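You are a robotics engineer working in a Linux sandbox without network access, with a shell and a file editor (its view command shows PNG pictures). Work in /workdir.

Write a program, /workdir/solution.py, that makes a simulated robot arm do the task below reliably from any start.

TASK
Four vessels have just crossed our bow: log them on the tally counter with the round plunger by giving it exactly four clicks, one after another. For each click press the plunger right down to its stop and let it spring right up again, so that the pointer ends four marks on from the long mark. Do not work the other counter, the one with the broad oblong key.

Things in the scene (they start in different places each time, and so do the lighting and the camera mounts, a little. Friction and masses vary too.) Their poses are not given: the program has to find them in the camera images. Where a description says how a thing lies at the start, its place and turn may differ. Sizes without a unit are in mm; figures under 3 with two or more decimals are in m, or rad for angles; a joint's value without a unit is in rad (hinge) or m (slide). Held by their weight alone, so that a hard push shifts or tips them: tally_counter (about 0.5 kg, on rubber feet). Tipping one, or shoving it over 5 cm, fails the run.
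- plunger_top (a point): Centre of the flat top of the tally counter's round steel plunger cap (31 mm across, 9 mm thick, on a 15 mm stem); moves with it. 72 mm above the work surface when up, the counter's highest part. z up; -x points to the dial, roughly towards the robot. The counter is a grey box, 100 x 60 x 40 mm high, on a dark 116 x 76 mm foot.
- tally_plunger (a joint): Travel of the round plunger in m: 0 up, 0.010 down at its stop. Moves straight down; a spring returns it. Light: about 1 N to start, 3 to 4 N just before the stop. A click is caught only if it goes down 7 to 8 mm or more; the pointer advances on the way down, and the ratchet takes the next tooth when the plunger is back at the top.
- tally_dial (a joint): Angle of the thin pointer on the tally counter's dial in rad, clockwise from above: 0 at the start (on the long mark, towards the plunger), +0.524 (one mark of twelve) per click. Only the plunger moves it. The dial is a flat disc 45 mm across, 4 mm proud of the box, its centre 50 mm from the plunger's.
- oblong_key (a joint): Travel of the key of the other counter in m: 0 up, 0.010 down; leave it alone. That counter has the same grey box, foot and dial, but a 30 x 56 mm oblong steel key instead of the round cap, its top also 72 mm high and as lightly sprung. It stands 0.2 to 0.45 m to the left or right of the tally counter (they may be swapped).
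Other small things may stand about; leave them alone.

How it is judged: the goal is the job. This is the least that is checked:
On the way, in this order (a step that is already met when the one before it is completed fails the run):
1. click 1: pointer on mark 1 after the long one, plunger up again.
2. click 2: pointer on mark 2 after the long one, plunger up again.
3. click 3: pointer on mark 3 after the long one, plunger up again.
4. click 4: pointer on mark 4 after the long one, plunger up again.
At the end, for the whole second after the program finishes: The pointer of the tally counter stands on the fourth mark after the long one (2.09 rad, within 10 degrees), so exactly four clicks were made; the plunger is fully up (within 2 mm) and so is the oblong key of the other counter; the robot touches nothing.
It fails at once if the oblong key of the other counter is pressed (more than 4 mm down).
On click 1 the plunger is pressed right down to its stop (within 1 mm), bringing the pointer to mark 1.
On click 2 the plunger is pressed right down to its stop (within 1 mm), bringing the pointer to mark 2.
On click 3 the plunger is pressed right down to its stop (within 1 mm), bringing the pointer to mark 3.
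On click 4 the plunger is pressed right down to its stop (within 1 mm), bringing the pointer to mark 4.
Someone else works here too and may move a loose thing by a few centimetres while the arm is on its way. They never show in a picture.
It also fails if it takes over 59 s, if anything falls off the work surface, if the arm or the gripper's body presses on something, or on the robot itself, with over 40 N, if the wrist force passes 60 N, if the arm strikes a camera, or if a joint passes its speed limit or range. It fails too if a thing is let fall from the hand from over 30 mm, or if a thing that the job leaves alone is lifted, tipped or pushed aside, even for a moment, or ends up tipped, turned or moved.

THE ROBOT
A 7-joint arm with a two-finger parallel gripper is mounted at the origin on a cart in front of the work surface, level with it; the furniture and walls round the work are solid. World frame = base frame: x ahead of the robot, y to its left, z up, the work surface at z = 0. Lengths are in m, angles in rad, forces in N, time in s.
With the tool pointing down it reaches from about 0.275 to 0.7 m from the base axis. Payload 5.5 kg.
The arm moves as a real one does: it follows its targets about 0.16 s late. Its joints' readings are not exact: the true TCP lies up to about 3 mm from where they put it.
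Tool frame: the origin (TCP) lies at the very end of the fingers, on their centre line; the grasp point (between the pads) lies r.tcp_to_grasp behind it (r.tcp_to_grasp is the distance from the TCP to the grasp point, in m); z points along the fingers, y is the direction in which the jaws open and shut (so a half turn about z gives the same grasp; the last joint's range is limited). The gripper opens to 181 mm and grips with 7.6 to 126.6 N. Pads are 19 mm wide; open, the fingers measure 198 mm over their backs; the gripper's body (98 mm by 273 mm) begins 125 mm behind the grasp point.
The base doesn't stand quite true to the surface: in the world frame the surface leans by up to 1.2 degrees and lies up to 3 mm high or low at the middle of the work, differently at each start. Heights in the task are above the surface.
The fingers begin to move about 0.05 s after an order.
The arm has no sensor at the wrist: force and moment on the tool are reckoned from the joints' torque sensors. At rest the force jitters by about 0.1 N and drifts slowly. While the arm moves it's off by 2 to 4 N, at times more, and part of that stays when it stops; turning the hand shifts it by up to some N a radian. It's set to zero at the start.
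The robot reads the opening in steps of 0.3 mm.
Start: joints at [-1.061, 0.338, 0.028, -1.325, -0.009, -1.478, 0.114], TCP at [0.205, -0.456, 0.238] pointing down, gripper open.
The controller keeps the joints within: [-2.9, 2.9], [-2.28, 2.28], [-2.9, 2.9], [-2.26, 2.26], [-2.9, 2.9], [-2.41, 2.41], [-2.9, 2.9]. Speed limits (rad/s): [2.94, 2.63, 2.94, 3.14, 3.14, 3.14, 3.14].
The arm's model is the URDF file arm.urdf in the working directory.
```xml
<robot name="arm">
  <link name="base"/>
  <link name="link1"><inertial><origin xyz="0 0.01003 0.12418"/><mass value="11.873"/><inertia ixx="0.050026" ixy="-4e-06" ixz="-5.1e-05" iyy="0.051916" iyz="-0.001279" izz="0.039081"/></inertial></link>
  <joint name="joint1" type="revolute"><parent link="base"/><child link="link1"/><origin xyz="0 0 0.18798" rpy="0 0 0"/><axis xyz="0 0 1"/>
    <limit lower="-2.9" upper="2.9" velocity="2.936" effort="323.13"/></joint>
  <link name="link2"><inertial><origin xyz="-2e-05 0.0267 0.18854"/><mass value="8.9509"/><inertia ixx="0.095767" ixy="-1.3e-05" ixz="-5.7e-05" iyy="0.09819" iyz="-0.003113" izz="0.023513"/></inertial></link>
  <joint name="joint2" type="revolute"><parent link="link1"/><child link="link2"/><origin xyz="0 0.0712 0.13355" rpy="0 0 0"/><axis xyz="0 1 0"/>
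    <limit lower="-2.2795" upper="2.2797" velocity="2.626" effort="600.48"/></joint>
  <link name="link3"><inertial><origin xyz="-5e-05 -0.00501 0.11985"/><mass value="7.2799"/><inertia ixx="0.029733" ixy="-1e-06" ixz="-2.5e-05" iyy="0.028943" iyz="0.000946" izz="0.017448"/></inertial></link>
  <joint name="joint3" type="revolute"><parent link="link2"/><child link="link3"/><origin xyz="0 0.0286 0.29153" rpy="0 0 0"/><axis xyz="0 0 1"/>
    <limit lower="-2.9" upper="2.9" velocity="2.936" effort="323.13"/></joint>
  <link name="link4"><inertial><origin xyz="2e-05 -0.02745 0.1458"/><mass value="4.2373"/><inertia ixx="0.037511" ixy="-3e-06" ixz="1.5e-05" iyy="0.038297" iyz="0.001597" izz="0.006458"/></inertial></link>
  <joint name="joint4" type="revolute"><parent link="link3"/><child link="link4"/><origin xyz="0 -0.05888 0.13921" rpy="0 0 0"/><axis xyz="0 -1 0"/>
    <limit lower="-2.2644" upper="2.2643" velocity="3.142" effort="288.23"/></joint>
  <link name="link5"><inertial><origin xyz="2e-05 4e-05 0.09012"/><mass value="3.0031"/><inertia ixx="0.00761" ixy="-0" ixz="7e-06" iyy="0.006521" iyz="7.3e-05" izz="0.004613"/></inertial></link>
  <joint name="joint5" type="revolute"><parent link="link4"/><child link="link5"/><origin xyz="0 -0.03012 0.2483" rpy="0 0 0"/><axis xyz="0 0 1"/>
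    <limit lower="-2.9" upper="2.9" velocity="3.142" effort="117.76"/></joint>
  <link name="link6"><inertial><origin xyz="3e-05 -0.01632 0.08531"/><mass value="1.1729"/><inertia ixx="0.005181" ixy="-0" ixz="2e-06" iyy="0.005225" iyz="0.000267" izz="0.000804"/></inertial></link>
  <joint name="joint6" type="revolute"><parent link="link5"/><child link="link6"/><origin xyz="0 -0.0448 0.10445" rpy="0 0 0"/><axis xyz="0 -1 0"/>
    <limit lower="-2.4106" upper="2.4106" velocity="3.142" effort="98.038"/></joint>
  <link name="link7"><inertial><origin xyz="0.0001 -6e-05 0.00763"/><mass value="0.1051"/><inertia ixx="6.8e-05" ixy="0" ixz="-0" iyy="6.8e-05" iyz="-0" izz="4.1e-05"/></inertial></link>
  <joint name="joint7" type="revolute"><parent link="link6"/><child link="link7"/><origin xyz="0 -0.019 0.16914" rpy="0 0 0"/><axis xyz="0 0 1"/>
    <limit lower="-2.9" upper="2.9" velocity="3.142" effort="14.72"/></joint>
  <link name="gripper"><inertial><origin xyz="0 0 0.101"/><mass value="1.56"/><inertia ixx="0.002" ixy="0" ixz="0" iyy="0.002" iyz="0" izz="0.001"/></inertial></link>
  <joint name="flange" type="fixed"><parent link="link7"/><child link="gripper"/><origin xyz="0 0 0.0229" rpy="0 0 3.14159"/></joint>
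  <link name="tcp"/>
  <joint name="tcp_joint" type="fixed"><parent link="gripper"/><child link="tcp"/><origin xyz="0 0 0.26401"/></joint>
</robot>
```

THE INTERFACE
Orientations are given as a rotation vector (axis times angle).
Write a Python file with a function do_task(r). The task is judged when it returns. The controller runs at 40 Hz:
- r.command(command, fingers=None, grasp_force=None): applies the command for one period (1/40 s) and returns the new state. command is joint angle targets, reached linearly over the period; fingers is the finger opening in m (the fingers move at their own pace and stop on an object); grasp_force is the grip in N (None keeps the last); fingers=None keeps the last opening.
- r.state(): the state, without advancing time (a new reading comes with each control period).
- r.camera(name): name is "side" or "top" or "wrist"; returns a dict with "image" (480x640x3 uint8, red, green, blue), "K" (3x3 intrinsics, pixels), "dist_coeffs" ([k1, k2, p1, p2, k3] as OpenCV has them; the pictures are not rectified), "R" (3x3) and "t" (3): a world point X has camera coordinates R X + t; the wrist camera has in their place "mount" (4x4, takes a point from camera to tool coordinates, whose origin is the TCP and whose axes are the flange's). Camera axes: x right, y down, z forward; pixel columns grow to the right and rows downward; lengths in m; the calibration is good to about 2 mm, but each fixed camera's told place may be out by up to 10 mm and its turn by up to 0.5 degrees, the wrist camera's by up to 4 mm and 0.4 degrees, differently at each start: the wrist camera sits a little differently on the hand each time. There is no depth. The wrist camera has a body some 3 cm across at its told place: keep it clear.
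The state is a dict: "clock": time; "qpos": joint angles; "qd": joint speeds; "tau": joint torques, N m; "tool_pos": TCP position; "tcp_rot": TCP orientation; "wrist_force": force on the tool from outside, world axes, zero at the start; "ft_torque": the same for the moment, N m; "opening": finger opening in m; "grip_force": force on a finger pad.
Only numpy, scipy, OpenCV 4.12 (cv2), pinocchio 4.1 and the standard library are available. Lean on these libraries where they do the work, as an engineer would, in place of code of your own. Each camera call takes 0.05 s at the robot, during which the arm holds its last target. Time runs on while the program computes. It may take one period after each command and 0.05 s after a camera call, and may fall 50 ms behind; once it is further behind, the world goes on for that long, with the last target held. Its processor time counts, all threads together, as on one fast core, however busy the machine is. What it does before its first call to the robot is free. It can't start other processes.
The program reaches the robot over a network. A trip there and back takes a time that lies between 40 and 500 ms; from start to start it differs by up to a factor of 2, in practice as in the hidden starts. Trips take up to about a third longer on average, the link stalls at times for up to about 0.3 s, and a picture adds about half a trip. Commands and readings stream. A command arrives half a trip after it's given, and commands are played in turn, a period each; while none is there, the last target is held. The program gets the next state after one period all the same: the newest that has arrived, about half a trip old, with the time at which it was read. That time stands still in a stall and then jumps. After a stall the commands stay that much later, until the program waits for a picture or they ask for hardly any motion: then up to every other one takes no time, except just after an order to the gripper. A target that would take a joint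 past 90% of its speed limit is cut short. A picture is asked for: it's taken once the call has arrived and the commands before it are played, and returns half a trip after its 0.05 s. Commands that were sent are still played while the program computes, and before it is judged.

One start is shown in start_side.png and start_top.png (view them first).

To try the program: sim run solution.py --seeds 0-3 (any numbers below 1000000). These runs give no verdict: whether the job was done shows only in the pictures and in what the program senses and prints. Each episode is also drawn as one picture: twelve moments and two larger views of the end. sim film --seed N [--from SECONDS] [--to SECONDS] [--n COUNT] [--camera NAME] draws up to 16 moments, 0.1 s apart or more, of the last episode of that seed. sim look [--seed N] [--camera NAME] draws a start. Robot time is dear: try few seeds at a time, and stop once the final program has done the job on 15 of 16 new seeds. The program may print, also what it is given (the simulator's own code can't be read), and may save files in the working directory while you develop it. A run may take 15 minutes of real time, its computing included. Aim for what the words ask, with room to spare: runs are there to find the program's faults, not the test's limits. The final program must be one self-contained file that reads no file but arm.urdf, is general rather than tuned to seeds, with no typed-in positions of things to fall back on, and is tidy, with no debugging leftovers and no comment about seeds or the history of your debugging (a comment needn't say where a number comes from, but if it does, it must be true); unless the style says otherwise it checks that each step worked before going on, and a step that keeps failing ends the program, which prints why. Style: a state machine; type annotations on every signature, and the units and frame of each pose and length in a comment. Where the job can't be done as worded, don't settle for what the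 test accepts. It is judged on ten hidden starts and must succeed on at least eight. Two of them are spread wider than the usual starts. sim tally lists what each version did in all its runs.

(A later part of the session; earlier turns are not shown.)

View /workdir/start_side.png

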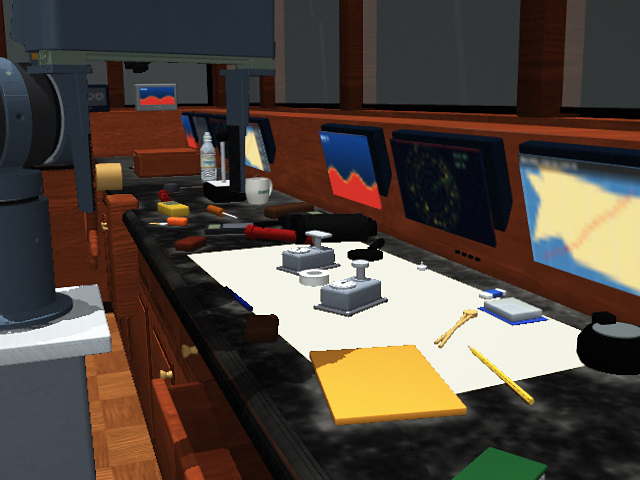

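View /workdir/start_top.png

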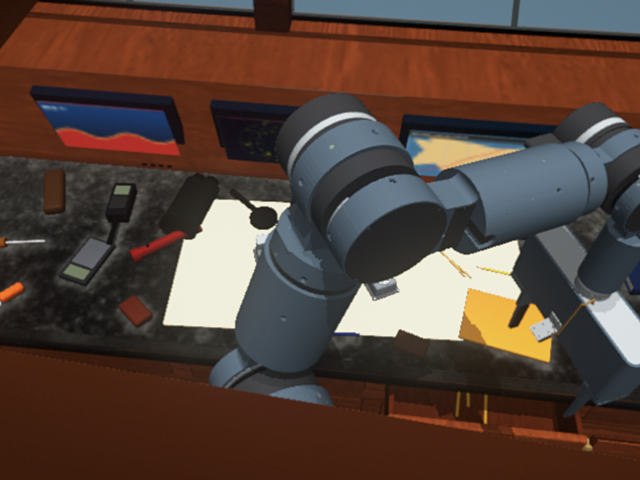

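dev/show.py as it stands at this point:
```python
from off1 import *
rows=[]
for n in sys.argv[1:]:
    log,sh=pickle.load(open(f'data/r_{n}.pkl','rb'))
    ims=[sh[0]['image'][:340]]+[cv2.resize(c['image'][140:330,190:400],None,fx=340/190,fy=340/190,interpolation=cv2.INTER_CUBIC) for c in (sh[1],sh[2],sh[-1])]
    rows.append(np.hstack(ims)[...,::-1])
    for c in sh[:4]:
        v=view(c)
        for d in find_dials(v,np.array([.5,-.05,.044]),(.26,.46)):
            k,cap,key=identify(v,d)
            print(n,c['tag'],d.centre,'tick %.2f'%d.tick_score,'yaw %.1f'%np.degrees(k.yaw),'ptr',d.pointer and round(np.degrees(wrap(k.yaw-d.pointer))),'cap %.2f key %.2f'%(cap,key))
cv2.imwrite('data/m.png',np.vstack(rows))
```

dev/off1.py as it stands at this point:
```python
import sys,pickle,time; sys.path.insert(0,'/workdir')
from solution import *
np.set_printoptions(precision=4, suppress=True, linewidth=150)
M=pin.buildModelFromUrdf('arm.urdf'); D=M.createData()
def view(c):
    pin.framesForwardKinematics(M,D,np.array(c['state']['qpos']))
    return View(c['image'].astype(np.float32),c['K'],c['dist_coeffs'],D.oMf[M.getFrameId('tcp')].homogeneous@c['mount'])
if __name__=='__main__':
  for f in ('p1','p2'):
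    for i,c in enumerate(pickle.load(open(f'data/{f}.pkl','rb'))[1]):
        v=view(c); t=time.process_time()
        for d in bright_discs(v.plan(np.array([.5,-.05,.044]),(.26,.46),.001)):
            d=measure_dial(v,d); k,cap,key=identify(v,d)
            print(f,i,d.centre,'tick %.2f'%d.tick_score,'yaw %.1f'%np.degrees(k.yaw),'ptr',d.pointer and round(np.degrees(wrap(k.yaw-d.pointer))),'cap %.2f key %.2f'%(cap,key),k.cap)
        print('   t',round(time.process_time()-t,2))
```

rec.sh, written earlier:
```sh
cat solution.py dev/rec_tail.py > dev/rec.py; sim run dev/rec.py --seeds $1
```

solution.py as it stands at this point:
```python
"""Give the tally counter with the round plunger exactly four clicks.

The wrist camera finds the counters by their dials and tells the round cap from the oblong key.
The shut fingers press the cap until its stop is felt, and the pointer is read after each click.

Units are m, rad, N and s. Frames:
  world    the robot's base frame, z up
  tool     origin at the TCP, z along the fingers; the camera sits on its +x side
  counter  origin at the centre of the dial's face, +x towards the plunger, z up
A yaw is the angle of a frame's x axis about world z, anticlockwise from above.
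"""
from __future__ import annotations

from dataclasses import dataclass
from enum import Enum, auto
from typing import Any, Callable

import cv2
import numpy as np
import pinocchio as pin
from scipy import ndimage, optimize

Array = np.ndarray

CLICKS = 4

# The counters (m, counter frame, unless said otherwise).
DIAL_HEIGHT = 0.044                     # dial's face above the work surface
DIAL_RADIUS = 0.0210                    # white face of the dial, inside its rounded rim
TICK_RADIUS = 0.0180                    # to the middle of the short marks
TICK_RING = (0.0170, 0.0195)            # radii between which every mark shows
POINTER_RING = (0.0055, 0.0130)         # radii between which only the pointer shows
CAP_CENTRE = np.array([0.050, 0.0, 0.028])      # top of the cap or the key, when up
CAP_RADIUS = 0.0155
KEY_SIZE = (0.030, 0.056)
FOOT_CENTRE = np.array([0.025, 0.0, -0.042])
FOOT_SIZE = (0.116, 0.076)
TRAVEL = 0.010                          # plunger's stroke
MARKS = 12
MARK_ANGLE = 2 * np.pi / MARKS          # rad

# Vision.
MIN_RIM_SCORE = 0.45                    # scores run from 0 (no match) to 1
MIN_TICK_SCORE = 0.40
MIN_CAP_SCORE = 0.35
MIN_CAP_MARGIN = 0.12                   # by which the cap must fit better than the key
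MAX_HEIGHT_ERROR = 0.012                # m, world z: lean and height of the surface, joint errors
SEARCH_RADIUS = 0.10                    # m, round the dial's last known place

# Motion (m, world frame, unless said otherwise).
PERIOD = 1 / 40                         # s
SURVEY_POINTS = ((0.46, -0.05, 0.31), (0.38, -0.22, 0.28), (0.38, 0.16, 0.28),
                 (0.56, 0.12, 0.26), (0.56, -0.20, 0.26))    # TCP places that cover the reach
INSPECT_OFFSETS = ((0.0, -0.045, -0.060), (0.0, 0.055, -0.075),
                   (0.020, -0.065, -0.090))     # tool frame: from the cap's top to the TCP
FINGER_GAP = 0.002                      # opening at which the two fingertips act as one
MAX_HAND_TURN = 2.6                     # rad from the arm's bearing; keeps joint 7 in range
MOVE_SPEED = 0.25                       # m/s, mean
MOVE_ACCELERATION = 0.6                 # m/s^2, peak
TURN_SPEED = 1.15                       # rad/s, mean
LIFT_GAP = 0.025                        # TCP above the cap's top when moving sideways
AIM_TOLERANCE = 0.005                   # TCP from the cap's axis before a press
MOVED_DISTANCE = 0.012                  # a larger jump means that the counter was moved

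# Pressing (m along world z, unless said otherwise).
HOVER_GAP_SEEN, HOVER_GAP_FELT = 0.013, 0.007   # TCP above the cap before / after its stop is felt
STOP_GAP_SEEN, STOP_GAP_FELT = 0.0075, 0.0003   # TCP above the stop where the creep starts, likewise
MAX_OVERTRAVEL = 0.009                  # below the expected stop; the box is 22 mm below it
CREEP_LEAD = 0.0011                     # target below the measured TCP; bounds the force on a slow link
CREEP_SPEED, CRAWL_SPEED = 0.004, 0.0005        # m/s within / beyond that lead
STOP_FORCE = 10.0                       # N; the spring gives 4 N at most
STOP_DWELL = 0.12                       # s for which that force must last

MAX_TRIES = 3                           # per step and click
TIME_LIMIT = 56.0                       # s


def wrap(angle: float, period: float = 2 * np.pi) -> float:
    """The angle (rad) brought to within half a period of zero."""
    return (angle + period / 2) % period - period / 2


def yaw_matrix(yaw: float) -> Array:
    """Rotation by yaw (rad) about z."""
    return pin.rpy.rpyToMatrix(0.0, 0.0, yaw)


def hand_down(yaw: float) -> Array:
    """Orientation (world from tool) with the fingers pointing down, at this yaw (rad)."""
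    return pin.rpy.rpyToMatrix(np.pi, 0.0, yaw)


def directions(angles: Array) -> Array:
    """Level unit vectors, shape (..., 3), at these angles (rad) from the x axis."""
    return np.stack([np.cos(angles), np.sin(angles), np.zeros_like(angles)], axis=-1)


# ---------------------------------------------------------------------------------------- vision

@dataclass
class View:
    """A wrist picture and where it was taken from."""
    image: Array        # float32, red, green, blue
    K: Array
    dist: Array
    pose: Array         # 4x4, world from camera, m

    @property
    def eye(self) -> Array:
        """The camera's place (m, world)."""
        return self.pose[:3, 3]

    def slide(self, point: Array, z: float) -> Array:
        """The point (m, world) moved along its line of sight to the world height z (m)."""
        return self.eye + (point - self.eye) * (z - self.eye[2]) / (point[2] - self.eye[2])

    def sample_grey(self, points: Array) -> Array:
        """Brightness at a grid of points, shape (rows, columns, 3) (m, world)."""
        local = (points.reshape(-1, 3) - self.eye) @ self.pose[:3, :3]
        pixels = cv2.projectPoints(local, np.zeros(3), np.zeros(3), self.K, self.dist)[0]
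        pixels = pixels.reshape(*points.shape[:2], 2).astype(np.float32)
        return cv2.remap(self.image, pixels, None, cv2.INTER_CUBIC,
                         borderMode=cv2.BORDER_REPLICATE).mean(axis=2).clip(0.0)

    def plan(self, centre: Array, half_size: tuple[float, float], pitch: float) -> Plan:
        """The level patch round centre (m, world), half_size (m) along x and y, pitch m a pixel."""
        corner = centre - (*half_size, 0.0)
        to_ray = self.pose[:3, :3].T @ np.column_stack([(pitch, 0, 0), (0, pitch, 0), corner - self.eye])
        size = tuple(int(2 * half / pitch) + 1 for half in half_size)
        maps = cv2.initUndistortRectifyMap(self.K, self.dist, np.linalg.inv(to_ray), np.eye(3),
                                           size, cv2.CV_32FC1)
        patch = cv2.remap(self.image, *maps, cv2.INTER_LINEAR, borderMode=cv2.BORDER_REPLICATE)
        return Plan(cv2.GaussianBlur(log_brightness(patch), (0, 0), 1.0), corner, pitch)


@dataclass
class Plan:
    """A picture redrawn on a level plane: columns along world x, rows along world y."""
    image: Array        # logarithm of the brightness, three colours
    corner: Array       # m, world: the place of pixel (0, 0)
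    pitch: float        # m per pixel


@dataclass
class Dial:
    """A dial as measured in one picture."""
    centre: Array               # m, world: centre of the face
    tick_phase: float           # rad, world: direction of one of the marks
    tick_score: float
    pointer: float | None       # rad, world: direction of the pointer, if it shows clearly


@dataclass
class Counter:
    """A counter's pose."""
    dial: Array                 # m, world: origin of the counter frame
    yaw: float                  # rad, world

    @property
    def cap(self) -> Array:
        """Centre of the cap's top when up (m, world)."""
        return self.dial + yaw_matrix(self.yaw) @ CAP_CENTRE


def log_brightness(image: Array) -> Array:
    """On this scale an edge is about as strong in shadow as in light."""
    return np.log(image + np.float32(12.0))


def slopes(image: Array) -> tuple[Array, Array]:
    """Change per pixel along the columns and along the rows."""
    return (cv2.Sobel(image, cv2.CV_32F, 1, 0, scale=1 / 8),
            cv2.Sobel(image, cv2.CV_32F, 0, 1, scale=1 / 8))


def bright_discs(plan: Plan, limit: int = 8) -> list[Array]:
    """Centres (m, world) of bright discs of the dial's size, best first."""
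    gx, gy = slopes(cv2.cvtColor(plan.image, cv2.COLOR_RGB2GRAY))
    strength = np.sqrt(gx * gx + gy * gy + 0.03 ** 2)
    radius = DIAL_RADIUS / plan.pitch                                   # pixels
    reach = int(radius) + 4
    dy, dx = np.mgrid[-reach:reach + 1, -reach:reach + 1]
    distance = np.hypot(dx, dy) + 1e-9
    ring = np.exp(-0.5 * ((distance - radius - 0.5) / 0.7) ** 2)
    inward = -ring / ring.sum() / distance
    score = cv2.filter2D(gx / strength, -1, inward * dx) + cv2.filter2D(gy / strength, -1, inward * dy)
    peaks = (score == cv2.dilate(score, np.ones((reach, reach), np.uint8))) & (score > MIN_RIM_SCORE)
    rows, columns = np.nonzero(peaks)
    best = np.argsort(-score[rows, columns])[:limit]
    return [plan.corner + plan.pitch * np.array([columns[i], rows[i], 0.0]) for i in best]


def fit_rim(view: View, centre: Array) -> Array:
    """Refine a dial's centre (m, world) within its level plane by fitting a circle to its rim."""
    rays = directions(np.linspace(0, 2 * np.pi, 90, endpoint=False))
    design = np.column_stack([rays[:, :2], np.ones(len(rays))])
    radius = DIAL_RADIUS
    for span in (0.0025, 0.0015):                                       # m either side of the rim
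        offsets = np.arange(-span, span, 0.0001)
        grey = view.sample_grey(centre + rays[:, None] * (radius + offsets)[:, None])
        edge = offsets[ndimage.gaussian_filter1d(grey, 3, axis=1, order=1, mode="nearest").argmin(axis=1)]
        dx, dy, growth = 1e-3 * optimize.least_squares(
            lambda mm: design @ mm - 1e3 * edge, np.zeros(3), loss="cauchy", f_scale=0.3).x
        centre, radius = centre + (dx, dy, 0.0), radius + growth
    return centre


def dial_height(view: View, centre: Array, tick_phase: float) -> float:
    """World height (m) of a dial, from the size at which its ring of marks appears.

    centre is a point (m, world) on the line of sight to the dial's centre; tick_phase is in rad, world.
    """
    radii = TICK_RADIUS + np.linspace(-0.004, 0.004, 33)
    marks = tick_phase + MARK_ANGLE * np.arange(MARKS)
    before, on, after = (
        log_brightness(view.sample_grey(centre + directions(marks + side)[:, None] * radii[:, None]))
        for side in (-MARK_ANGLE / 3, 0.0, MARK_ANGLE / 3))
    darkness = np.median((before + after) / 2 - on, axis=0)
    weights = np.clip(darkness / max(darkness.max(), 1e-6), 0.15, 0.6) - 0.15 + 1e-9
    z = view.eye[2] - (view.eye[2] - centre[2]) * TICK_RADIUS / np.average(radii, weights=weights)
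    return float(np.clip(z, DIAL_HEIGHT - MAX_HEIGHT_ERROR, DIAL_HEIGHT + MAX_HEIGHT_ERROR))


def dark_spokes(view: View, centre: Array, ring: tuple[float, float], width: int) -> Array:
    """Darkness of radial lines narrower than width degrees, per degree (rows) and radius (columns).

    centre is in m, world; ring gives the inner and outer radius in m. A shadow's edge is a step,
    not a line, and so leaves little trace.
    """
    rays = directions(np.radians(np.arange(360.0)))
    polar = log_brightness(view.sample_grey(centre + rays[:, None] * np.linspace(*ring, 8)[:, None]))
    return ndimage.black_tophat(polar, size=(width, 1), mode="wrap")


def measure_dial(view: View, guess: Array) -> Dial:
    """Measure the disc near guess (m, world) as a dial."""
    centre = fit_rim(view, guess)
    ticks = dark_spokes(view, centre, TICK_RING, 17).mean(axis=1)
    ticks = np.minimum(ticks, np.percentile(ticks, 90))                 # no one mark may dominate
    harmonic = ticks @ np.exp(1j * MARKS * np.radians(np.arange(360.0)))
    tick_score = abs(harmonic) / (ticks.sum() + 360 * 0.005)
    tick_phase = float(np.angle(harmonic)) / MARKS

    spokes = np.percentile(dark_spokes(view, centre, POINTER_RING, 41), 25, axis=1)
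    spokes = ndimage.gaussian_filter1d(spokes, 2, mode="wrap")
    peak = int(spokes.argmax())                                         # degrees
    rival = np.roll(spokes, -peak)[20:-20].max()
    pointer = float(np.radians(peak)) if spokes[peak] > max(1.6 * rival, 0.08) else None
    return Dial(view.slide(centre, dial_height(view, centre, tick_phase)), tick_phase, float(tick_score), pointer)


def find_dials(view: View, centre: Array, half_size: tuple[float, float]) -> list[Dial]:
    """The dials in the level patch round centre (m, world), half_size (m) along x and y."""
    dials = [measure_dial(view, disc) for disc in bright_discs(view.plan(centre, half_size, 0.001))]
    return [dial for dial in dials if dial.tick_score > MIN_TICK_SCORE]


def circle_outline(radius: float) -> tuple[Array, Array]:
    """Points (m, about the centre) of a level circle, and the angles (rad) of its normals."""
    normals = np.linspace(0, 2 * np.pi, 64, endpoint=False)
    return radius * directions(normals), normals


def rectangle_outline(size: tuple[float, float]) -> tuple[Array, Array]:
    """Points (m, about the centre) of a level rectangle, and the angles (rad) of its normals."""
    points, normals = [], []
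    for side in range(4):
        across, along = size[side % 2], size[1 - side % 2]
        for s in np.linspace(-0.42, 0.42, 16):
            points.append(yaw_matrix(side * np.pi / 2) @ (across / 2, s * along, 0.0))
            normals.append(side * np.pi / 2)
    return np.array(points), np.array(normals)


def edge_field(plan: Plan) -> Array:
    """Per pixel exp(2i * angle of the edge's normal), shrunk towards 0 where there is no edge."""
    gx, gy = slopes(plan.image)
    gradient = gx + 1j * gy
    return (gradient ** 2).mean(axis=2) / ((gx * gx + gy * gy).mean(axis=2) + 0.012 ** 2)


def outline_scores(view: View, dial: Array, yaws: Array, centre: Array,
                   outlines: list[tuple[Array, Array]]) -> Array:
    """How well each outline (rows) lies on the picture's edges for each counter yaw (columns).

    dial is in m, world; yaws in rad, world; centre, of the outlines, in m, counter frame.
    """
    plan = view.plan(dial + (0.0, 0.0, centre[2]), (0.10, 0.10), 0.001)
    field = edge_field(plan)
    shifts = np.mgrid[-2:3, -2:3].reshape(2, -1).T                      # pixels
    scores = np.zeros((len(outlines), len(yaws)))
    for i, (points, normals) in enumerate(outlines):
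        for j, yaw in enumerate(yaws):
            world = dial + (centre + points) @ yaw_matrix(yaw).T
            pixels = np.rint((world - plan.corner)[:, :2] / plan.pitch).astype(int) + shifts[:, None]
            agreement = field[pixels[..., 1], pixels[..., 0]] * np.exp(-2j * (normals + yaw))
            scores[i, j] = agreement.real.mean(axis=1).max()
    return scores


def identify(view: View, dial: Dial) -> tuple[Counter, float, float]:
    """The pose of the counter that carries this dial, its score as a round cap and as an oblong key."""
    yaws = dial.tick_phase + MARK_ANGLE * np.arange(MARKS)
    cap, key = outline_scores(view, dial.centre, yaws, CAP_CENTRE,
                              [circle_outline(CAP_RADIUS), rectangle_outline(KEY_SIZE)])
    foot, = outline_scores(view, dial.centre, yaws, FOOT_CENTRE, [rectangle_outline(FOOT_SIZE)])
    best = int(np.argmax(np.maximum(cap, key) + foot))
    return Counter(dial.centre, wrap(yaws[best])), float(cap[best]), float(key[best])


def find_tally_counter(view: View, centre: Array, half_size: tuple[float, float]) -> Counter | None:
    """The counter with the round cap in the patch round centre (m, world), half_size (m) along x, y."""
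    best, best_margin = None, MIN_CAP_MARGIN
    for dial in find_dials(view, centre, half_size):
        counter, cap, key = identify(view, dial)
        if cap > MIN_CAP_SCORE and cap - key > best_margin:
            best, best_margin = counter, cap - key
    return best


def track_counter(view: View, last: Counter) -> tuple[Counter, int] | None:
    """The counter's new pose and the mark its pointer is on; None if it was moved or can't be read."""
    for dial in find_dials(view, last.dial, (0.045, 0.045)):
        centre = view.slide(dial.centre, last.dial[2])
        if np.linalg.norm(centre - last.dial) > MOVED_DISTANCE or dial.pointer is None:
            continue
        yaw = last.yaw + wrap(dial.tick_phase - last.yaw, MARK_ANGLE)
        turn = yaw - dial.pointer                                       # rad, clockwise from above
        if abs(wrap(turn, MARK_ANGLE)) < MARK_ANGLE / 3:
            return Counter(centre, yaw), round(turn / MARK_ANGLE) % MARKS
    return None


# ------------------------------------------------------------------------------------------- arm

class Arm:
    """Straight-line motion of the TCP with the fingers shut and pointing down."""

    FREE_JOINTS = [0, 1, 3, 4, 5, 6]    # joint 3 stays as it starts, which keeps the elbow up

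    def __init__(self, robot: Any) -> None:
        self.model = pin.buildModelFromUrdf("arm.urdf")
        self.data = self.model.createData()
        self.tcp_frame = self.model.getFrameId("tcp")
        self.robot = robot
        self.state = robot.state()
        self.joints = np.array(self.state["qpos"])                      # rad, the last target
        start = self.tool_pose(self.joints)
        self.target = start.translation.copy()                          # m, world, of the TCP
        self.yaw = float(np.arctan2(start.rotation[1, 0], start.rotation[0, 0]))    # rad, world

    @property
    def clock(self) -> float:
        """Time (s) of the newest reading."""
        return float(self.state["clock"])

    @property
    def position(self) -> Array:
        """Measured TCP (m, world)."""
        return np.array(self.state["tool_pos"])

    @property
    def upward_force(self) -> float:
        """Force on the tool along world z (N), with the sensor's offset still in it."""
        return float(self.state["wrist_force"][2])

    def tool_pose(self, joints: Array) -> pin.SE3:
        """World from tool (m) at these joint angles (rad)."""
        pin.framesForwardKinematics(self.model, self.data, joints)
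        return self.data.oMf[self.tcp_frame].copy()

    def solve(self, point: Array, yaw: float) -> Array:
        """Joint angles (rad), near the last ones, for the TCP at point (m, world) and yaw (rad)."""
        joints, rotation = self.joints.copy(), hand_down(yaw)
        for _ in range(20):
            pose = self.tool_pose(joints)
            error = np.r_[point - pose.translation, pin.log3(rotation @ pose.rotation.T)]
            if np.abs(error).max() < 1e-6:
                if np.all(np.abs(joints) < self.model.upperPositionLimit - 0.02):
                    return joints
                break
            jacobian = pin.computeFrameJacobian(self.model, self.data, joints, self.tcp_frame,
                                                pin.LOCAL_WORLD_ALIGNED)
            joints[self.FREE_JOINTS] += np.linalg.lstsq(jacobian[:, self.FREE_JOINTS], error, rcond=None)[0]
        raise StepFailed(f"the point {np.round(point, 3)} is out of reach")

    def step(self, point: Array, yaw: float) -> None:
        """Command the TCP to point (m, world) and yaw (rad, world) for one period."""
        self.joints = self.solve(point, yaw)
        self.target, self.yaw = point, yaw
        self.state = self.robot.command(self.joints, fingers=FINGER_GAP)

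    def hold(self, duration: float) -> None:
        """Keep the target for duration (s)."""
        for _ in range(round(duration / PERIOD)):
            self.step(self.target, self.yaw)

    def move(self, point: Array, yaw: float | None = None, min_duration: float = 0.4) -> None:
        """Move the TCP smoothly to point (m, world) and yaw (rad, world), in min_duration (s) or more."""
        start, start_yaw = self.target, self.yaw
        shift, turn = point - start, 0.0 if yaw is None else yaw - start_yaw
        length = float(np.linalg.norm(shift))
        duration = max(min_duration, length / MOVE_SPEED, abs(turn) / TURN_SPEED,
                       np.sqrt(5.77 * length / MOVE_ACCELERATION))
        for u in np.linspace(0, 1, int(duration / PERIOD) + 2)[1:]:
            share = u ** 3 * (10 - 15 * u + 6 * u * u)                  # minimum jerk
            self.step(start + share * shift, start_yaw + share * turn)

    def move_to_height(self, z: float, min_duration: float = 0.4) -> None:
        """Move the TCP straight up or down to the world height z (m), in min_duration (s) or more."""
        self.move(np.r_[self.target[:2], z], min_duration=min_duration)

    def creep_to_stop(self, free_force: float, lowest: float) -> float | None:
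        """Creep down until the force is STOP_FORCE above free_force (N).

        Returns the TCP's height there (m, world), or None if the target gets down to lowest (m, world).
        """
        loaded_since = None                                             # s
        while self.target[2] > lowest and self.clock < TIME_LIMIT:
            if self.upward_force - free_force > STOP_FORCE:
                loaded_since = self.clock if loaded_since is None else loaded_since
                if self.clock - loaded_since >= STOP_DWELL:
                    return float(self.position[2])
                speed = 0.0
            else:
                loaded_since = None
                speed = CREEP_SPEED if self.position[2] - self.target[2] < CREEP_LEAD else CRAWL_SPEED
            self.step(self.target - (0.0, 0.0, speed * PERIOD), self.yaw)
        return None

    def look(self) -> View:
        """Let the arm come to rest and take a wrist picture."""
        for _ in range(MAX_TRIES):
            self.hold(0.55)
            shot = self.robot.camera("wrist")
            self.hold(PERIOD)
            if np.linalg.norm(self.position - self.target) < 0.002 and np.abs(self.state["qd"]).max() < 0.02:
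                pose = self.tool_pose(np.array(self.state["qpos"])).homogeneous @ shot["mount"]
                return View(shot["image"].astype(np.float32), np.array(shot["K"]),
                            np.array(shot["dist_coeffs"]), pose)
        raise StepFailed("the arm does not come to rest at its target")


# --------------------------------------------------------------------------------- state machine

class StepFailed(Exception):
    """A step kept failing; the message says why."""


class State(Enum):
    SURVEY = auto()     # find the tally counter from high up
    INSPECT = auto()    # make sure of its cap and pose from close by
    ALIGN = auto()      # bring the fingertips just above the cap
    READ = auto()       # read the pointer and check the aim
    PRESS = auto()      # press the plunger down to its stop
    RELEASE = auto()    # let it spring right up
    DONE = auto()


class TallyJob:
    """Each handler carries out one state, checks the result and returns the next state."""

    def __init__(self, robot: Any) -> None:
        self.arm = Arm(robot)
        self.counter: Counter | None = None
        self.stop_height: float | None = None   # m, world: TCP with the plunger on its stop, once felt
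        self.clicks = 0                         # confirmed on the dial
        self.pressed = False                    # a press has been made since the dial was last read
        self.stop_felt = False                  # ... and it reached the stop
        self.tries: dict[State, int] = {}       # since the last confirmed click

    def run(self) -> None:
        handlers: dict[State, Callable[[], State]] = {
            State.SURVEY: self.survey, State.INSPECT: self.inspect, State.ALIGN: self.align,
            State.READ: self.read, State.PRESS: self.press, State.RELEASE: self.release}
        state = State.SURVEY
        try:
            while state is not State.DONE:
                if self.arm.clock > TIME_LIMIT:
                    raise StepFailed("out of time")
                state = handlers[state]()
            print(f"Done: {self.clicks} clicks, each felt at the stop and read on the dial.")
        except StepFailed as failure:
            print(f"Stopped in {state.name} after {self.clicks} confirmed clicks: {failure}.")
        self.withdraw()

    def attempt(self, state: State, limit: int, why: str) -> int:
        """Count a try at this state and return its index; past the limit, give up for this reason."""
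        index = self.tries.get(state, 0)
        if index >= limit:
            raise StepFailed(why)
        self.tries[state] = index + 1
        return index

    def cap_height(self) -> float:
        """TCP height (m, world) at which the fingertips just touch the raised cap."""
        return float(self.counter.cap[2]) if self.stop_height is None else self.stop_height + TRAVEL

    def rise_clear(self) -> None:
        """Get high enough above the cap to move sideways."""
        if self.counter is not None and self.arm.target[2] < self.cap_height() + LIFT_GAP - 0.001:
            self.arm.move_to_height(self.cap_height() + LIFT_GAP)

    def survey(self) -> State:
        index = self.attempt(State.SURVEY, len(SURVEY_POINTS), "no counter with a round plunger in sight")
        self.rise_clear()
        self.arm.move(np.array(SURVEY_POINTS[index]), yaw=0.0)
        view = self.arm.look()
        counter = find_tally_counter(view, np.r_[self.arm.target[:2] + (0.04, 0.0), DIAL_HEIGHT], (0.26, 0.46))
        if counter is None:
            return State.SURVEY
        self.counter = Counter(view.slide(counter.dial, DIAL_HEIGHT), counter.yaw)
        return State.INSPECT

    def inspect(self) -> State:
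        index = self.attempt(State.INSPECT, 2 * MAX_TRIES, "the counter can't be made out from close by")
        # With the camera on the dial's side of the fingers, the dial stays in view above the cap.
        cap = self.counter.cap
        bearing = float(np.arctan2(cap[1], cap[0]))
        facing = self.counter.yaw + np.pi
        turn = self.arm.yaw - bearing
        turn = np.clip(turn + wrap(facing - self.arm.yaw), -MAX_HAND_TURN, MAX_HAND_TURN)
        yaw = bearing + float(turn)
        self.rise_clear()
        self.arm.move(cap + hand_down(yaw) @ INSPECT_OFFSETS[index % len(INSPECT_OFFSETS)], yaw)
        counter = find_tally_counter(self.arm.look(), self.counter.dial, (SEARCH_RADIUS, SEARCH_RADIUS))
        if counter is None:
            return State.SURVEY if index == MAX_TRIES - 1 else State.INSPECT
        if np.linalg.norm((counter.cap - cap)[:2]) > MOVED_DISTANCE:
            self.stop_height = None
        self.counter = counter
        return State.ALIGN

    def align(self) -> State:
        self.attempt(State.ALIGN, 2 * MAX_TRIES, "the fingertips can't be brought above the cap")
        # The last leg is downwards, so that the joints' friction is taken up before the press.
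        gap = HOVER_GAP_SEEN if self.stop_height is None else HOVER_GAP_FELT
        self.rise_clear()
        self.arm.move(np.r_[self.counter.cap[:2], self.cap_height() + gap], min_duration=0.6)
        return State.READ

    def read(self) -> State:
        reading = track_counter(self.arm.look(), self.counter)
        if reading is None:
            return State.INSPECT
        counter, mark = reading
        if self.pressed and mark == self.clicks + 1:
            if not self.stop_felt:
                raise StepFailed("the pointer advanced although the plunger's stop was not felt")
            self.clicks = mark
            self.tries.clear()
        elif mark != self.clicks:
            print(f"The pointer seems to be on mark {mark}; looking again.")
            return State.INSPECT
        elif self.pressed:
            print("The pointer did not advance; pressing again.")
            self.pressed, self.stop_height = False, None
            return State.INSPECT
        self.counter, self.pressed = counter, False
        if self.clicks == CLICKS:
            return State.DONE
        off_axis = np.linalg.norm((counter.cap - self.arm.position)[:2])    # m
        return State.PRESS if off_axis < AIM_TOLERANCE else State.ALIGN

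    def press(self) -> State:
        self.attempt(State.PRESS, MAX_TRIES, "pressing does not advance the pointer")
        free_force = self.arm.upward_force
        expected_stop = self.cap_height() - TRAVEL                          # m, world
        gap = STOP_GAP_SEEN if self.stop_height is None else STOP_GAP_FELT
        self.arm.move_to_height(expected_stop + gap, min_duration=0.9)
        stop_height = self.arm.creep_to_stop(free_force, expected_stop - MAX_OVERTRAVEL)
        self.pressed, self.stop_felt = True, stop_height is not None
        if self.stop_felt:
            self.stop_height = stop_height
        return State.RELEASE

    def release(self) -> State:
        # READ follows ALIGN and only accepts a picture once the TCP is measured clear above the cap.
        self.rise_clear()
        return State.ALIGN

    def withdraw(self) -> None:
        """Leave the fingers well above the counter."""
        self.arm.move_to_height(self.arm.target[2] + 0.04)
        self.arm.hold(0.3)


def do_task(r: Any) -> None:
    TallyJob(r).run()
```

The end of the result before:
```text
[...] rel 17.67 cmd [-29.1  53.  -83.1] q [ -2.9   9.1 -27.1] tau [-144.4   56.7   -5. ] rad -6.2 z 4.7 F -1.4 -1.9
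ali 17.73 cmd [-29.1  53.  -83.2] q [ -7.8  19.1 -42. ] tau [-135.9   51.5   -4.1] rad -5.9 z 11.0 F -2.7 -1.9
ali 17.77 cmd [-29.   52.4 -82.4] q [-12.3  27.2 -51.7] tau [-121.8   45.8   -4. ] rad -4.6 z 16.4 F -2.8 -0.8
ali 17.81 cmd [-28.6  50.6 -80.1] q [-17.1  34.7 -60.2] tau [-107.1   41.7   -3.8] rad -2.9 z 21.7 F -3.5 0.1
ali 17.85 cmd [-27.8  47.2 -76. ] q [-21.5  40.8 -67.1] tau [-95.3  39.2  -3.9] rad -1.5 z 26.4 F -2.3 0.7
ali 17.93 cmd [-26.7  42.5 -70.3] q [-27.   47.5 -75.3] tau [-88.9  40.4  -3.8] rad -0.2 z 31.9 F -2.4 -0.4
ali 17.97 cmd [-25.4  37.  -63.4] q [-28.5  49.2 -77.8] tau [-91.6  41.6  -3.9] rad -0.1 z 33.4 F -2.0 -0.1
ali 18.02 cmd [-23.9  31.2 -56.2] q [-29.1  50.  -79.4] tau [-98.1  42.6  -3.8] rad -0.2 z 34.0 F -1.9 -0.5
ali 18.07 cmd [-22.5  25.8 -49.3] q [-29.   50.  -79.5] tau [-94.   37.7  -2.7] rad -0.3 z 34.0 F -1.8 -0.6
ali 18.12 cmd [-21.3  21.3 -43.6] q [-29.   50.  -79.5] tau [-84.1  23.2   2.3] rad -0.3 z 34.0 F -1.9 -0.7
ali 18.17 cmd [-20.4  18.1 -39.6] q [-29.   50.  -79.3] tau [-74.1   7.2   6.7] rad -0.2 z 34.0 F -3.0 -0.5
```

```bash
cd /workdir; python3 - <<'E'
s=open('solution.py').read()
def rep(a,b):
    global s
    assert s.count(a)==1,a
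    s=s.replace(a,b)
def between(a,b,new):
    global s
    i=s.index(a); j=s.index(b,i); s=s[:i]+new+s[j:]
between('def circle_outline','def edge_field','''def cap_outline() -> Outline:
    """The arcs of the cap's rim that lie away from where the key's sides would be."""
    arc = np.radians(np.linspace(25, 155, 28))
    normals = np.r_[arc, -arc]
    return CAP_RADIUS * directions(normals), normals


def key_outline() -> Outline:
    """The key's side towards the dial, except where the cap's rim would touch it.

    The other three sides can line up with the edges of the box, and so tell nothing.
    """
    along = np.linspace(0.16, 0.45, 14) * KEY_SIZE[1]
    points = np.array([(-KEY_SIZE[0] / 2, y, 0.0) for y in np.r_[along, -along]])
    return points, np.zeros(len(points))


def foot_outline() -> Outline:
    """The four sides of the counter's foot."""
    points, normals = [], []
    for side in range(4):
        across, along = FOOT_SIZE[side % 2], FOOT_SIZE[1 - side % 2]
        for share in np.linspace(-0.42, 0.42, 16):
            points.append(yaw_matrix(side * np.pi / 2) @ (across / 2, share * along, 0.0))
            normals.append(side * np.pi / 2)
    return np.array(points), np.array(normals)


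''')
rep('''Array = np.ndarray
''','''Array = np.ndarray
Outline = tuple[Array, Array]   # points (m, counter axes, about its centre) and their normals' angles (rad)
''')
rep('''def outline_scores(view: View, dial: Array, yaws: Array, centre: Array,
                   outlines: list[tuple[Array, Array]]) -> Array:''','''def outline_scores(view: View, dial: Array, yaws: Array, centre: Array, outlines: list[Outline]) -> Array:''')
rep('''CAP_CENTRE,
                              [circle_outline(CAP_RADIUS), rectangle_outline(KEY_SIZE)])''','''CAP_CENTRE, [cap_outline(), key_outline()])''')
rep('[rectangle_outline(FOOT_SIZE)]','[foot_outline()]')
rep('''MAX_HAND_TURN = 2.6                     # rad from the arm's bearing; keeps joint 7 in range
''','''MAX_HAND_TURN = 2.45                    # rad from the arm's bearing; keeps joint 7 in range
MAX_REACH = 0.70                        # from the base axis, for a close look
''')
rep('TURN_SPEED = 1.15 ','TURN_SPEED = 1.0  ')
rep('''MOVED_DISTANCE = 0.012 ''','''TAKE_UP = np.array([0, 0.009, 0, 0.011, 0, 0.006, 0])   # rad a target must lead to reverse each joint
MOVED_DISTANCE = 0.012 ''')
between('# Pressing (m','MAX_TRIES = 3','''# Pressing (m along world z, unless said otherwise).
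MAX_OVERTRAVEL = 0.012                  # below the expected stop; the box is 22 mm below it
CREEP_SPEED, CRAWL_SPEED = 0.004, 0.0005        # m/s within / beyond the stroke's lead
STOP_FORCE = 9.5                        # N; the spring gives 4 N at most
STOP_DWELL = 0.12                       # s for which that force must last
CLEAR_GAP = 0.003                       # TCP above the raised cap that counts as let go

''')
rep('''def wrap(angle''','''@dataclass(frozen=True)
class Stroke:
    """How a press is made (m along world z)."""
    hover_gap: float    # TCP above the cap beforehand
    creep_gap: float    # TCP above the expected stop where creeping begins
    lead: float         # target below the measured TCP; bounds the force however slow the link is


FIRST_STROKE = Stroke(hover_gap=0.013, creep_gap=0.0075, lead=0.0010)       # height only seen
REPEAT_STROKE = Stroke(hover_gap=0.007, creep_gap=0.0, lead=0.0006)         # stop already felt


class StepFailed(Exception):
    """A step kept failing; the message says why."""


def wrap(angle''')
rep('''class StepFailed(Exception):
    """A step kept failing; the message says why."""


class State''','class State')
rep('''    def step(self, point: Array, yaw: float) -> None:
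        """Command the TCP to point (m, world) and yaw (rad, world) for one period."""''','''    def step(self, point: Array, yaw: float) -> None:
        """Command the TCP to point (m, world) and yaw (rad, world) for one period."""
        self.take_up += np.clip(self.take_up_goal - self.take_up, -TAKE_UP / 4, TAKE_UP / 4)''')
rep('self.robot.command(self.joints, f','self.robot.command(self.joints + self.take_up, f')
rep('''        start = self.tool_pose(self.joints)
''','''        self.take_up, self.take_up_goal = np.zeros(7), np.zeros(7)      # rad, added to the targets
        start = self.tool_pose(self.joints)
''')
between('    def creep_to_stop','        loaded_since = None ','''    def lift(self, z: float, clear: float) -> None:
        """Rise to the height z after a descent, and check that the TCP gets above clear (m, world).

        Friction would hold the big joints longest as they reverse, and the fingertips would drag
        sideways; so every joint's target leads by what it takes to start that joint.
        """
        self.take_up_goal = TAKE_UP * np.sign(self.solve(self.target + (0.0, 0.0, 0.005), self.yaw) - self.joints)
        self.move_to_height(z, min_duration=0.6)
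        for _ in range(round(2.0 / PERIOD)):
            if self.position[2] > clear:
                break
            self.hold(PERIOD)
        self.take_up_goal = np.zeros(7)
        if self.position[2] <= clear:
            raise StepFailed("the fingertips do not come clear of the plunger")

    def creep_to_stop(self, free_force: float, lowest: float, lead: float) -> float | None:
        """Creep down, the target up to lead (m) ahead, until the force is STOP_FORCE above free_force (N).

        Returns the TCP's height there (m, world), or None if the target gets down to lowest (m, world).
        """
''')
rep('< CREEP_LEAD else','< lead else')
rep('''        self.clicks = 0 ''','''        self.hand_turn = 0.0                    # rad: the tool's yaw less the cap's bearing from the base
        self.clicks = 0 ''')
rep('''    def rise_clear(self)''','''    def stroke(self) -> Stroke:
        return FIRST_STROKE if self.stop_height is None else REPEAT_STROKE

    def rise_clear(self)''')
rep('''        self.counter = Counter(view.slide(counter.dial, DIAL_HEIGHT), counter.yaw)
''','''        self.counter = Counter(view.slide(counter.dial, DIAL_HEIGHT), counter.yaw)
        # With the camera on the dial's side of the fingers, the dial stays in view above the cap.
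        facing = wrap(counter.yaw + np.pi - counter.bearing)
        self.hand_turn = float(np.clip(facing, -MAX_HAND_TURN, MAX_HAND_TURN))
''')
between("        # With the camera on the dial's side of the fingers, the dial stays in view above the cap.\n        cap =","        counter = find_tally_counter(self.arm.look()",'''        cap, yaw = self.counter.cap, self.counter.bearing + self.hand_turn
        point = cap + hand_down(yaw) @ INSPECT_OFFSETS[index % len(INSPECT_OFFSETS)]    # m, world
        point[:2] *= min(1.0, MAX_REACH / np.linalg.norm(point[:2]))
        self.rise_clear()
        self.arm.move(point, yaw)
''')
rep('''CAP_CENTRE


def log_b''','''CAP_CENTRE

    @property
    def bearing(self) -> float:
        """Direction (rad, world) from the robot's base to the cap."""
        return float(np.arctan2(self.cap[1], self.cap[0]))


def log_b''')
rep('''        gap = HOVER_GAP_SEEN if self.stop_height is None else HOVER_GAP_FELT
''','')
rep('self.cap_height() + gap]','self.cap_height() + self.stroke().hover_gap]')
between("        gap = STOP_GAP_SEEN","        self.pressed, self.stop_felt = True",'''        stroke = self.stroke()
        self.arm.move_to_height(expected_stop + stroke.creep_gap, min_duration=0.9)
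        stop_height = self.arm.creep_to_stop(free_force, expected_stop - MAX_OVERTRAVEL, stroke.lead)
''')
between("        # READ follows ALIGN","        return State.ALIGN",'''        self.arm.lift(self.cap_height() + LIFT_GAP, self.cap_height() + CLEAR_GAP)
''')
open('solution.py','w').write(s)
E
python3 dev/show.py b6a2448f eca8f304 68ca534f 1181adcc | grep -v read;  python3 dev/off1.py | grep -v "tick 0.[01]" | grep tick | head -6; sh dev/rec.sh 6-8
```

```text
b6a2448f survey [ 0.568  -0.1566  0.0431] tick 0.76 yaw -22.2 ptr 147 cap 0.09 key 0.87
b6a2448f survey [0.5423 0.1262 0.0449] tick 0.74 yaw -20.1 ptr 0 cap 0.72 key 0.18
b6a2448f inspect [0.5459 0.1297 0.0432] tick 0.79 yaw -20.3 ptr 1 cap 0.69 key 0.21
b6a2448f inspect [0.5454 0.1302 0.0419] tick 0.78 yaw -20.4 ptr 5 cap 0.74 key 0.15
eca8f304 survey [ 0.3604 -0.1555  0.0447] tick 0.74 yaw 8.2 ptr 150 cap 0.10 key 0.60
eca8f304 survey [0.4212 0.1473 0.0518] tick 0.73 yaw -30.0 ptr -3 cap 0.79 key 0.04
eca8f304 inspect [ 0.3583 -0.1531  0.0446] tick 0.64 yaw 7.8 ptr 143 cap 0.00 key 0.17
eca8f304 inspect [0.4173 0.1506 0.0418] tick 0.76 yaw -30.0 ptr -1 cap 0.78 key -0.12
eca8f304 inspect [0.4175 0.1513 0.0417] tick 0.75 yaw -30.2 ptr 2 cap 0.61 key 0.26
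68ca534f survey [0.4458 0.1504 0.0458] tick 0.72 yaw 21.7 ptr 155 cap 0.11 key 0.72
68ca534f survey [ 0.5554 -0.1789  0.0422] tick 0.76 yaw 5.2 ptr 1 cap 0.73 key 0.04
68ca534f inspect [ 0.5529 -0.1808  0.0436] tick 0.75 yaw 5.3 ptr -4 cap 0.68 key -0.24
68ca534f inspect [ 0.5534 -0.1796  0.0424] tick 0.76 yaw 5.4 ptr 1 cap 0.69 key -0.12
68ca534f inspect [0.4423 0.1537 0.0376] tick 0.58 yaw 21.7 ptr 160 cap 0.10 key 0.93
1181adcc survey [ 0.502  -0.2753  0.0366] tick 0.74 yaw -21.2 ptr 2 cap 0.69 key 0.15
1181adcc survey [0.6498 0.0709 0.0457] tick 0.76 yaw -32.4 ptr 154 cap 0.08 key 0.85
1181adcc inspect [ 0.4972 -0.2712  0.0356] tick 0.75 yaw -21.4 ptr 1 cap 0.63 key 0.03
1181adcc inspect [ 0.4974 -0.2696  0.0369] tick 0.77 yaw -21.4 ptr 4 cap 0.70 key -0.14
p1 0 [0.4326 0.1241 0.0388] tick 0.70 yaw 8.1 ptr 158 cap 0.08 key 0.70 [0.4822 0.1311 0.0668]
p1 0 [ 0.4971 -0.2558  0.052 ] tick 0.77 yaw 33.1 ptr 1 cap 0.79 key 0.04 [ 0.5389 -0.2284  0.08  ]
p1 3 [ 0.494  -0.2636  0.0445] tick 0.79 yaw 32.8 ptr 0 cap 0.82 key -0.14 [ 0.536  -0.2365  0.0725]
p1 4 [ 0.4944 -0.2628  0.0461] tick 0.78 yaw 32.7 ptr 0 cap 0.86 key -0.24 [ 0.5365 -0.2358  0.0741]
p1 5 [ 0.5014 -0.2601  0.0438] tick 0.72 yaw -57.1 ptr -93 cap -0.04 key 0.96 [ 0.5285 -0.3021  0.0718]
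p1 6 [ 0.5011 -0.2635  0.0451] tick 0.79 yaw 32.7 ptr 0 cap 0.69 key -0.21 [ 0.5431 -0.2364  0.0731]
seed 6: ran (28.02 s, 0.14 s of it while the program computed)
  peaks (forces smoothed over 0.04 s; joint_speed as a share of its limit): {'wrist_N': 21.26, 'joint_speed': 0.54}
  printed:
      2.9 survey cap [0.5153 0.0982 0.072 ] yaw 7.1
      6.5 inspect cap [0.5165 0.0975 0.0779] yaw 7.1
      8.1 read cap [0.5164 0.0982 0.0779] yaw 7.2
     13.2 press stop 0.06410768610769887 cmd 0.0633
     13.8 release peakFz 22.0
     15.2 read cap [0.5161 0.0986 0.0779] yaw 7.2
     16.7 press stop 0.06417534345672153 cmd 0.0636
     17.3 release peakFz 16.9
     18.7 read cap [0.5163 0.0983 0.0779] yaw 7.2
     20.1 press stop 0.06423410174206186 cmd 0.0637
     20.8 release peakFz 16.5
     22.2 read cap [0.5163 0.0983 0.0779] yaw 7.2
     23.7 press stop 0.06423075058397276 cmd 0.0637
     24.2 release peakFz 15.6
     25.7 read cap [0.5163 0.0982 0.0779] yaw 7.2
    Done: 4 clicks, each felt at the stop and read on the dial.
    rec f6f21ef2
seed 7: ran (25.83 s, 0.15 s of it while the program computed)
  peaks (forces smoothed over 0.04 s; joint_speed as a share of its limit): {'wrist_N': 23.71, 'joint_speed': 0.72}
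  printed:
      2.9 survey cap [ 0.4179 -0.2345  0.072 ] yaw -39.5
      5.8 inspect cap [ 0.4157 -0.2371  0.0698] yaw -39.5
      7.3 read cap [ 0.416  -0.2359  0.0698] yaw -39.6
     11.6 press stop 0.05744200433394992 cmd 0.0567
     12.2 release peakFz 23.6
     13.6 read cap [ 0.4159 -0.2354  0.0698] yaw -39.6
     14.9 press stop 0.057668365595514776 cmd 0.0571
     15.5 release peakFz 16.1
     16.9 read cap [ 0.4159 -0.2356  0.0698] yaw -39.5
     18.3 press stop 0.057725032107220076 cmd 0.0572
     18.9 release peakFz 15.0
     20.2 read cap [ 0.4159 -0.2356  0.0698] yaw -39.6
     21.5 press stop 0.05782128753031427 cmd 0.0573
     22.1 release peakFz 14.1
     23.5 read cap [ 0.4157 -0.2358  0.0698] yaw -39.6
    Done: 4 clicks, each felt at the stop and read on the dial.
    rec 730c986a
seed 8: ran (28.28 s, 0.12 s of it while the program computed)
  peaks (forces smoothed over 0.04 s; joint_speed as a share of its limit): {'wrist_N': 18.72, 'joint_speed': 0.51}
  printed:
      3.0 survey cap [0.5761 0.2017 0.072 ] yaw 16.9
      6.7 inspect cap [0.5754 0.2024 0.0714] yaw 16.8
      8.3 read cap [0.5749 0.2029 0.0714] yaw 16.8
     13.1 press stop 0.05988853285288054 cmd 0.0590
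     13.7 release peakFz 18.7
     15.1 read cap [0.5749 0.203  0.0714] yaw 16.7
     16.6 press stop 0.059999558186833155 cmd 0.0594
     17.2 release peakFz 12.3
     18.7 read cap [0.5748 0.203  0.0714] yaw 16.8
     20.2 press stop 0.059997963703655934 cmd 0.0594
     20.8 release peakFz 13.2
     22.3 read cap [0.5749 0.203  0.0714] yaw 16.8
     23.9 press stop 0.06002204044630137 cmd 0.0594
     24.5 release peakFz 12.6
     25.9 read cap [0.5749 0.2029 0.0714] yaw 16.8
    Done: 4 clicks, each felt at the stop and read on the dial.
    rec e8cd0ab6
seed 6 drawn, picture: /workdir/pics/film_10_6.png
seed 7 drawn, picture: /workdir/pics/film_10_7.png
seed 8 drawn, picture: /workdir/pics/film_10_8.png
3 run
```

```bash
cd /workdir; cat > dev/stress.py <<'E'
from off1 import *
import glob,collections
rng=np.random.default_rng(0)
def shadow(im):
    m=np.zeros(im.shape[:2],np.float32)
    for _ in range(25):
        c=rng.uniform([0,0],[640,340]); cv2.fillPoly(m,[(c+rng.normal(0,45,(3,2))).astype(np.int32)],1)
    return im*(1-.5*cv2.GaussianBlur(m,(0,0),.6))[...,None]
deg=dict(none=lambda i:i, blur1=lambda i:cv2.GaussianBlur(i,(0,0),1.0), blur15=lambda i:cv2.GaussianBlur(i,(0,0),1.5),
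 noise4=lambda i:i+rng.normal(0,4,i.shape), noise8=lambda i:i+rng.normal(0,8,i.shape), dark=lambda i:i*.45+rng.normal(0,2,i.shape), bright=lambda i:i*1.6, haze=lambda i:i*.55+105, shadow=shadow)
res=collections.defaultdict(collections.Counter); st=collections.defaultdict(list)
for f in sorted(glob.glob('data/r_*.pkl')):
    log,sh=pickle.load(open(f,'rb')); last=None
    for c in sh:
        v=view(c); im=v.image
        if c['tag']!='read':
            args=(np.array([.5,-.05,.044]),(.26,.46)) if c['tag']=='survey' else (last.dial,(.1,.1))
            ref=find_tally_counter(v,*args)
            if ref is None: print('no ref',f,c['tag']); continue
        else:
            t=track_counter(v,last)
            if t is None: print('no ref',f,c['tag']); continue
            ref=t[0]
        for n,fn in deg.items():
            v.image=np.rint(fn(im)).clip(0,255).astype(np.float32)
            if c['tag']=='read':
                t=track_counter(v,last); o='miss' if t is None else 'ok' if t[1]==c['clicks'] and np.linalg.norm(t[0].cap-ref.cap)<.003 else 'WRONG'
            else:
                k=find_tally_counter(v,*args); o='miss' if k is None else 'ok' if np.linalg.norm((k.cap-ref.cap)[:2])<.012 else 'WRONG'
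                if o=='ok' and c['tag']=='inspect': st[n].append(1e3*(k.dial[2]-ref.dial[2]))
            res[n][c['tag']+' '+o]+=1
        last=ref
for n in res: print(n,dict(sorted(res[n].items())),'dz %.1f..%.1f'%(min(st[n]),max(st[n])))
E
python3 dev/stress.py
```

```text
none {'inspect ok': 11, 'read ok': 35, 'survey ok': 7} dz 0.0..0.0
blur1 {'inspect ok': 11, 'read ok': 35, 'survey ok': 7} dz -1.1..3.6
blur15 {'inspect ok': 11, 'read ok': 35, 'survey ok': 7} dz -0.0..5.9
noise4 {'inspect ok': 11, 'read ok': 35, 'survey ok': 7} dz -0.1..0.8
noise8 {'inspect ok': 11, 'read ok': 35, 'survey ok': 7} dz -1.1..0.4
dark {'inspect ok': 11, 'read ok': 35, 'survey ok': 7} dz -1.5..0.3
bright {'inspect ok': 11, 'read ok': 35, 'survey ok': 7} dz -1.3..1.0
haze {'inspect miss': 2, 'inspect ok': 9, 'read ok': 35, 'survey ok': 7} dz -0.2..0.5
shadow {'inspect miss': 1, 'inspect ok': 10, 'read ok': 35, 'survey ok': 7} dz -0.7..1.7
```

```bash
cd /workdir; cat > dev/fm.py <<'E'
import pickle,glob,numpy as np
for f in sorted(glob.glob('data/r_*.pkl')):
    log,sh=pickle.load(open(f,'rb')); out=[]
    for i in range(1,len(log)):
        if log[i][2]=='press' and log[i-1][2]!='press':
            j=i
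            while log[j][2]=='press': j+=1
            F=np.array([l[1]['wrist_force'][2] for l in log[i:j+8]])-log[i-1][1]['wrist_force'][2]; z=np.array([l[1]['tool_pos'][2] for l in log[i:j+8]])
            out.append('%.1f/%.1f'%(F[z>z.min()+.001].max(),F.max()))
    print(f,'max rise before stop / at stop',out)
E
python3 dev/fm.py
python3 - <<'E'
s=open('/workdir/solution.py').read()
def rep(a,b):
    global s
    assert s.count(a)==1,a
    s=s.replace(a,b)
def between(a,b,new):
    global s
    i=s.index(a); j=s.index(b,i); s=s[:i]+new+s[j:]
between("        loaded_since = None     ","            self.step(self.target - (0.0",'''        since, height = self.clock, self.position[2]                    # s, m: start of the dwell
        while self.target[2] > lowest and self.clock < TIME_LIMIT:
            loaded = self.upward_force - free_force > STOP_FORCE
            if not loaded or height - self.position[2] > STOP_CREEP:
                since, height = self.clock, self.position[2]
            elif self.clock - since >= STOP_DWELL:
                return float(self.position[2])
            within_lead = self.position[2] - self.target[2] < lead
            speed = 0.0 if loaded else CREEP_SPEED if within_lead else CRAWL_SPEED
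''')
rep('''STOP_DWELL = 0.12                       # s for which that force must last
''','''STOP_DWELL = 0.15                       # s for which that force must last ...
STOP_CREEP = 0.0003                     # ... while the TCP sinks by no more than this
''')
rep('TIME_LIMIT = 56.0','TIME_LIMIT = 54.0')
between("    def read(self)","        self.counter, self.pressed = counter, False",'''    def look_again(self, why: str) -> State:
        """Find the counter afresh, with the hand turned a little so that its shadow falls elsewhere."""
        self.attempt(State.READ, MAX_TRIES, why)
        print(f"Looking again: {why}.")
        self.hand_turn *= 0.9
        return State.INSPECT

    def read(self) -> State:
        reading = track_counter(self.arm.look(), self.counter)
        if reading is None:
            return self.look_again("the dial has moved or can't be read")
        counter, mark = reading
        if self.pressed and mark == self.clicks + 1:
            if not self.stop_felt:
                raise StepFailed("the pointer advanced although the plunger's stop was not felt")
            self.clicks = mark
            self.tries.clear()
        elif mark != self.clicks:
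            return self.look_again(f"the pointer is unexpectedly on mark {mark}")
        elif self.pressed:
            self.stop_height = None
            self.pressed = False
            return self.look_again("the press did not advance the pointer")
''')
open('/workdir/solution.py','w').write(s)
E
cat > dev/kin.py <<'E'
from off1 import *
import solution as S
q0=np.array([-1.061, 0.338, 0.028, -1.325, -0.009, -1.478, 0.114])
class R:
    def __init__(s): s.q=[q0]
    def state(s): return dict(qpos=q0,clock=0,tool_pos=np.array([0,0,1.]))
    def command(s,q,**k): s.q.append(q.copy()); return s.state()
lim=np.array([2.94,2.63,2.94,3.14,3.14,3.14,3.14]); worst=np.zeros(7); wq=np.zeros(7)
def acc(r):
    global worst,wq
    Q=np.array(r.q); worst=np.maximum(worst,np.abs(np.diff(Q,axis=0)).max(0)*40/lim); wq=np.maximum(wq,np.abs(Q).max(0))
r=R(); a=Arm(r)
for p in SURVEY_POINTS: a.move(np.array(p),0.); print(p,a.joints,len(r.q)/40)
acc(r)
S.find_tally_counter=lambda *a: None
for rad in (.32,.38,.5,.65,.70,.72):
  for b in (-.8,-.3,0,.3,.8):
    for cy in (-1,0,1):
        r=R(); j=TallyJob(r); j.arm.look=lambda:None; j.arm.move(np.array(SURVEY_POINTS[0]),0.)
        cap=np.array([rad*np.cos(b),rad*np.sin(b),.072]); j.counter=Counter(cap-yaw_matrix(cy)@CAP_CENTRE,cy)
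        j.hand_turn=float(np.clip(wrap(cy+np.pi-b),-MAX_HAND_TURN,MAX_HAND_TURN))
        try:
            for k in range(3): j.inspect(); j.align(); j.arm.move_to_height(.05); j.release()
            j.withdraw(); acc(r)
        except StepFailed as e: print(rad,b,cy,k,e)
print(worst,wq)
E
python3 dev/kin.py
```

```text
data/r_1181adcc.pkl max rise before stop / at stop ['1.7/18.9', '2.5/16.1', '4.3/16.0', '4.0/15.3']
data/r_68ca534f.pkl max rise before stop / at stop ['4.0/19.1', '3.6/16.4', '2.7/16.0', '1.5/14.7']
data/r_730c986a.pkl max rise before stop / at stop ['2.1/22.0', '2.5/13.9', '3.7/14.6', '5.8/14.8']
data/r_b6a2448f.pkl max rise before stop / at stop ['3.8/19.9', '4.8/21.4', '1.1/13.4', '5.5/16.5']
data/r_e8cd0ab6.pkl max rise before stop / at stop ['2.5/17.4', '3.9/13.2', '4.3/14.0', '5.0/12.9']
data/r_eca8f304.pkl max rise before stop / at stop ['2.4/22.3', '5.0/24.2', '4.5/22.5', '1.8/20.2']
data/r_f6f21ef2.pkl max rise before stop / at stop ['4.0/20.6', '2.0/14.3', '3.5/14.4', '3.4/13.9']
(0.46, -0.05, 0.31) [-0.0139  0.2462  0.028  -1.247  -0.0068 -1.6485  0.0127] 2.2
(0.38, -0.22, 0.28) [-0.4263  0.1874  0.028  -1.4068 -0.0052 -1.5475 -0.3986] 3.575
(0.38, 0.16, 0.28) [ 0.5033  0.1243  0.028  -1.4822 -0.0035 -1.5351  0.5312] 5.5
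(0.56, 0.12, 0.26) [ 0.2893  0.5237  0.028  -0.9828 -0.014  -1.6353  0.3126] 6.85
(0.56, -0.2, 0.26) [-0.2667  0.5876  0.028  -0.8772 -0.0156 -1.677  -0.245 ] 8.625
[0.3388 0.2526 0.     0.3243 0.005  0.2227 0.787 ] [1.1023 1.0191 0.028  2.1973 0.0241 1.707  2.779 ]
```

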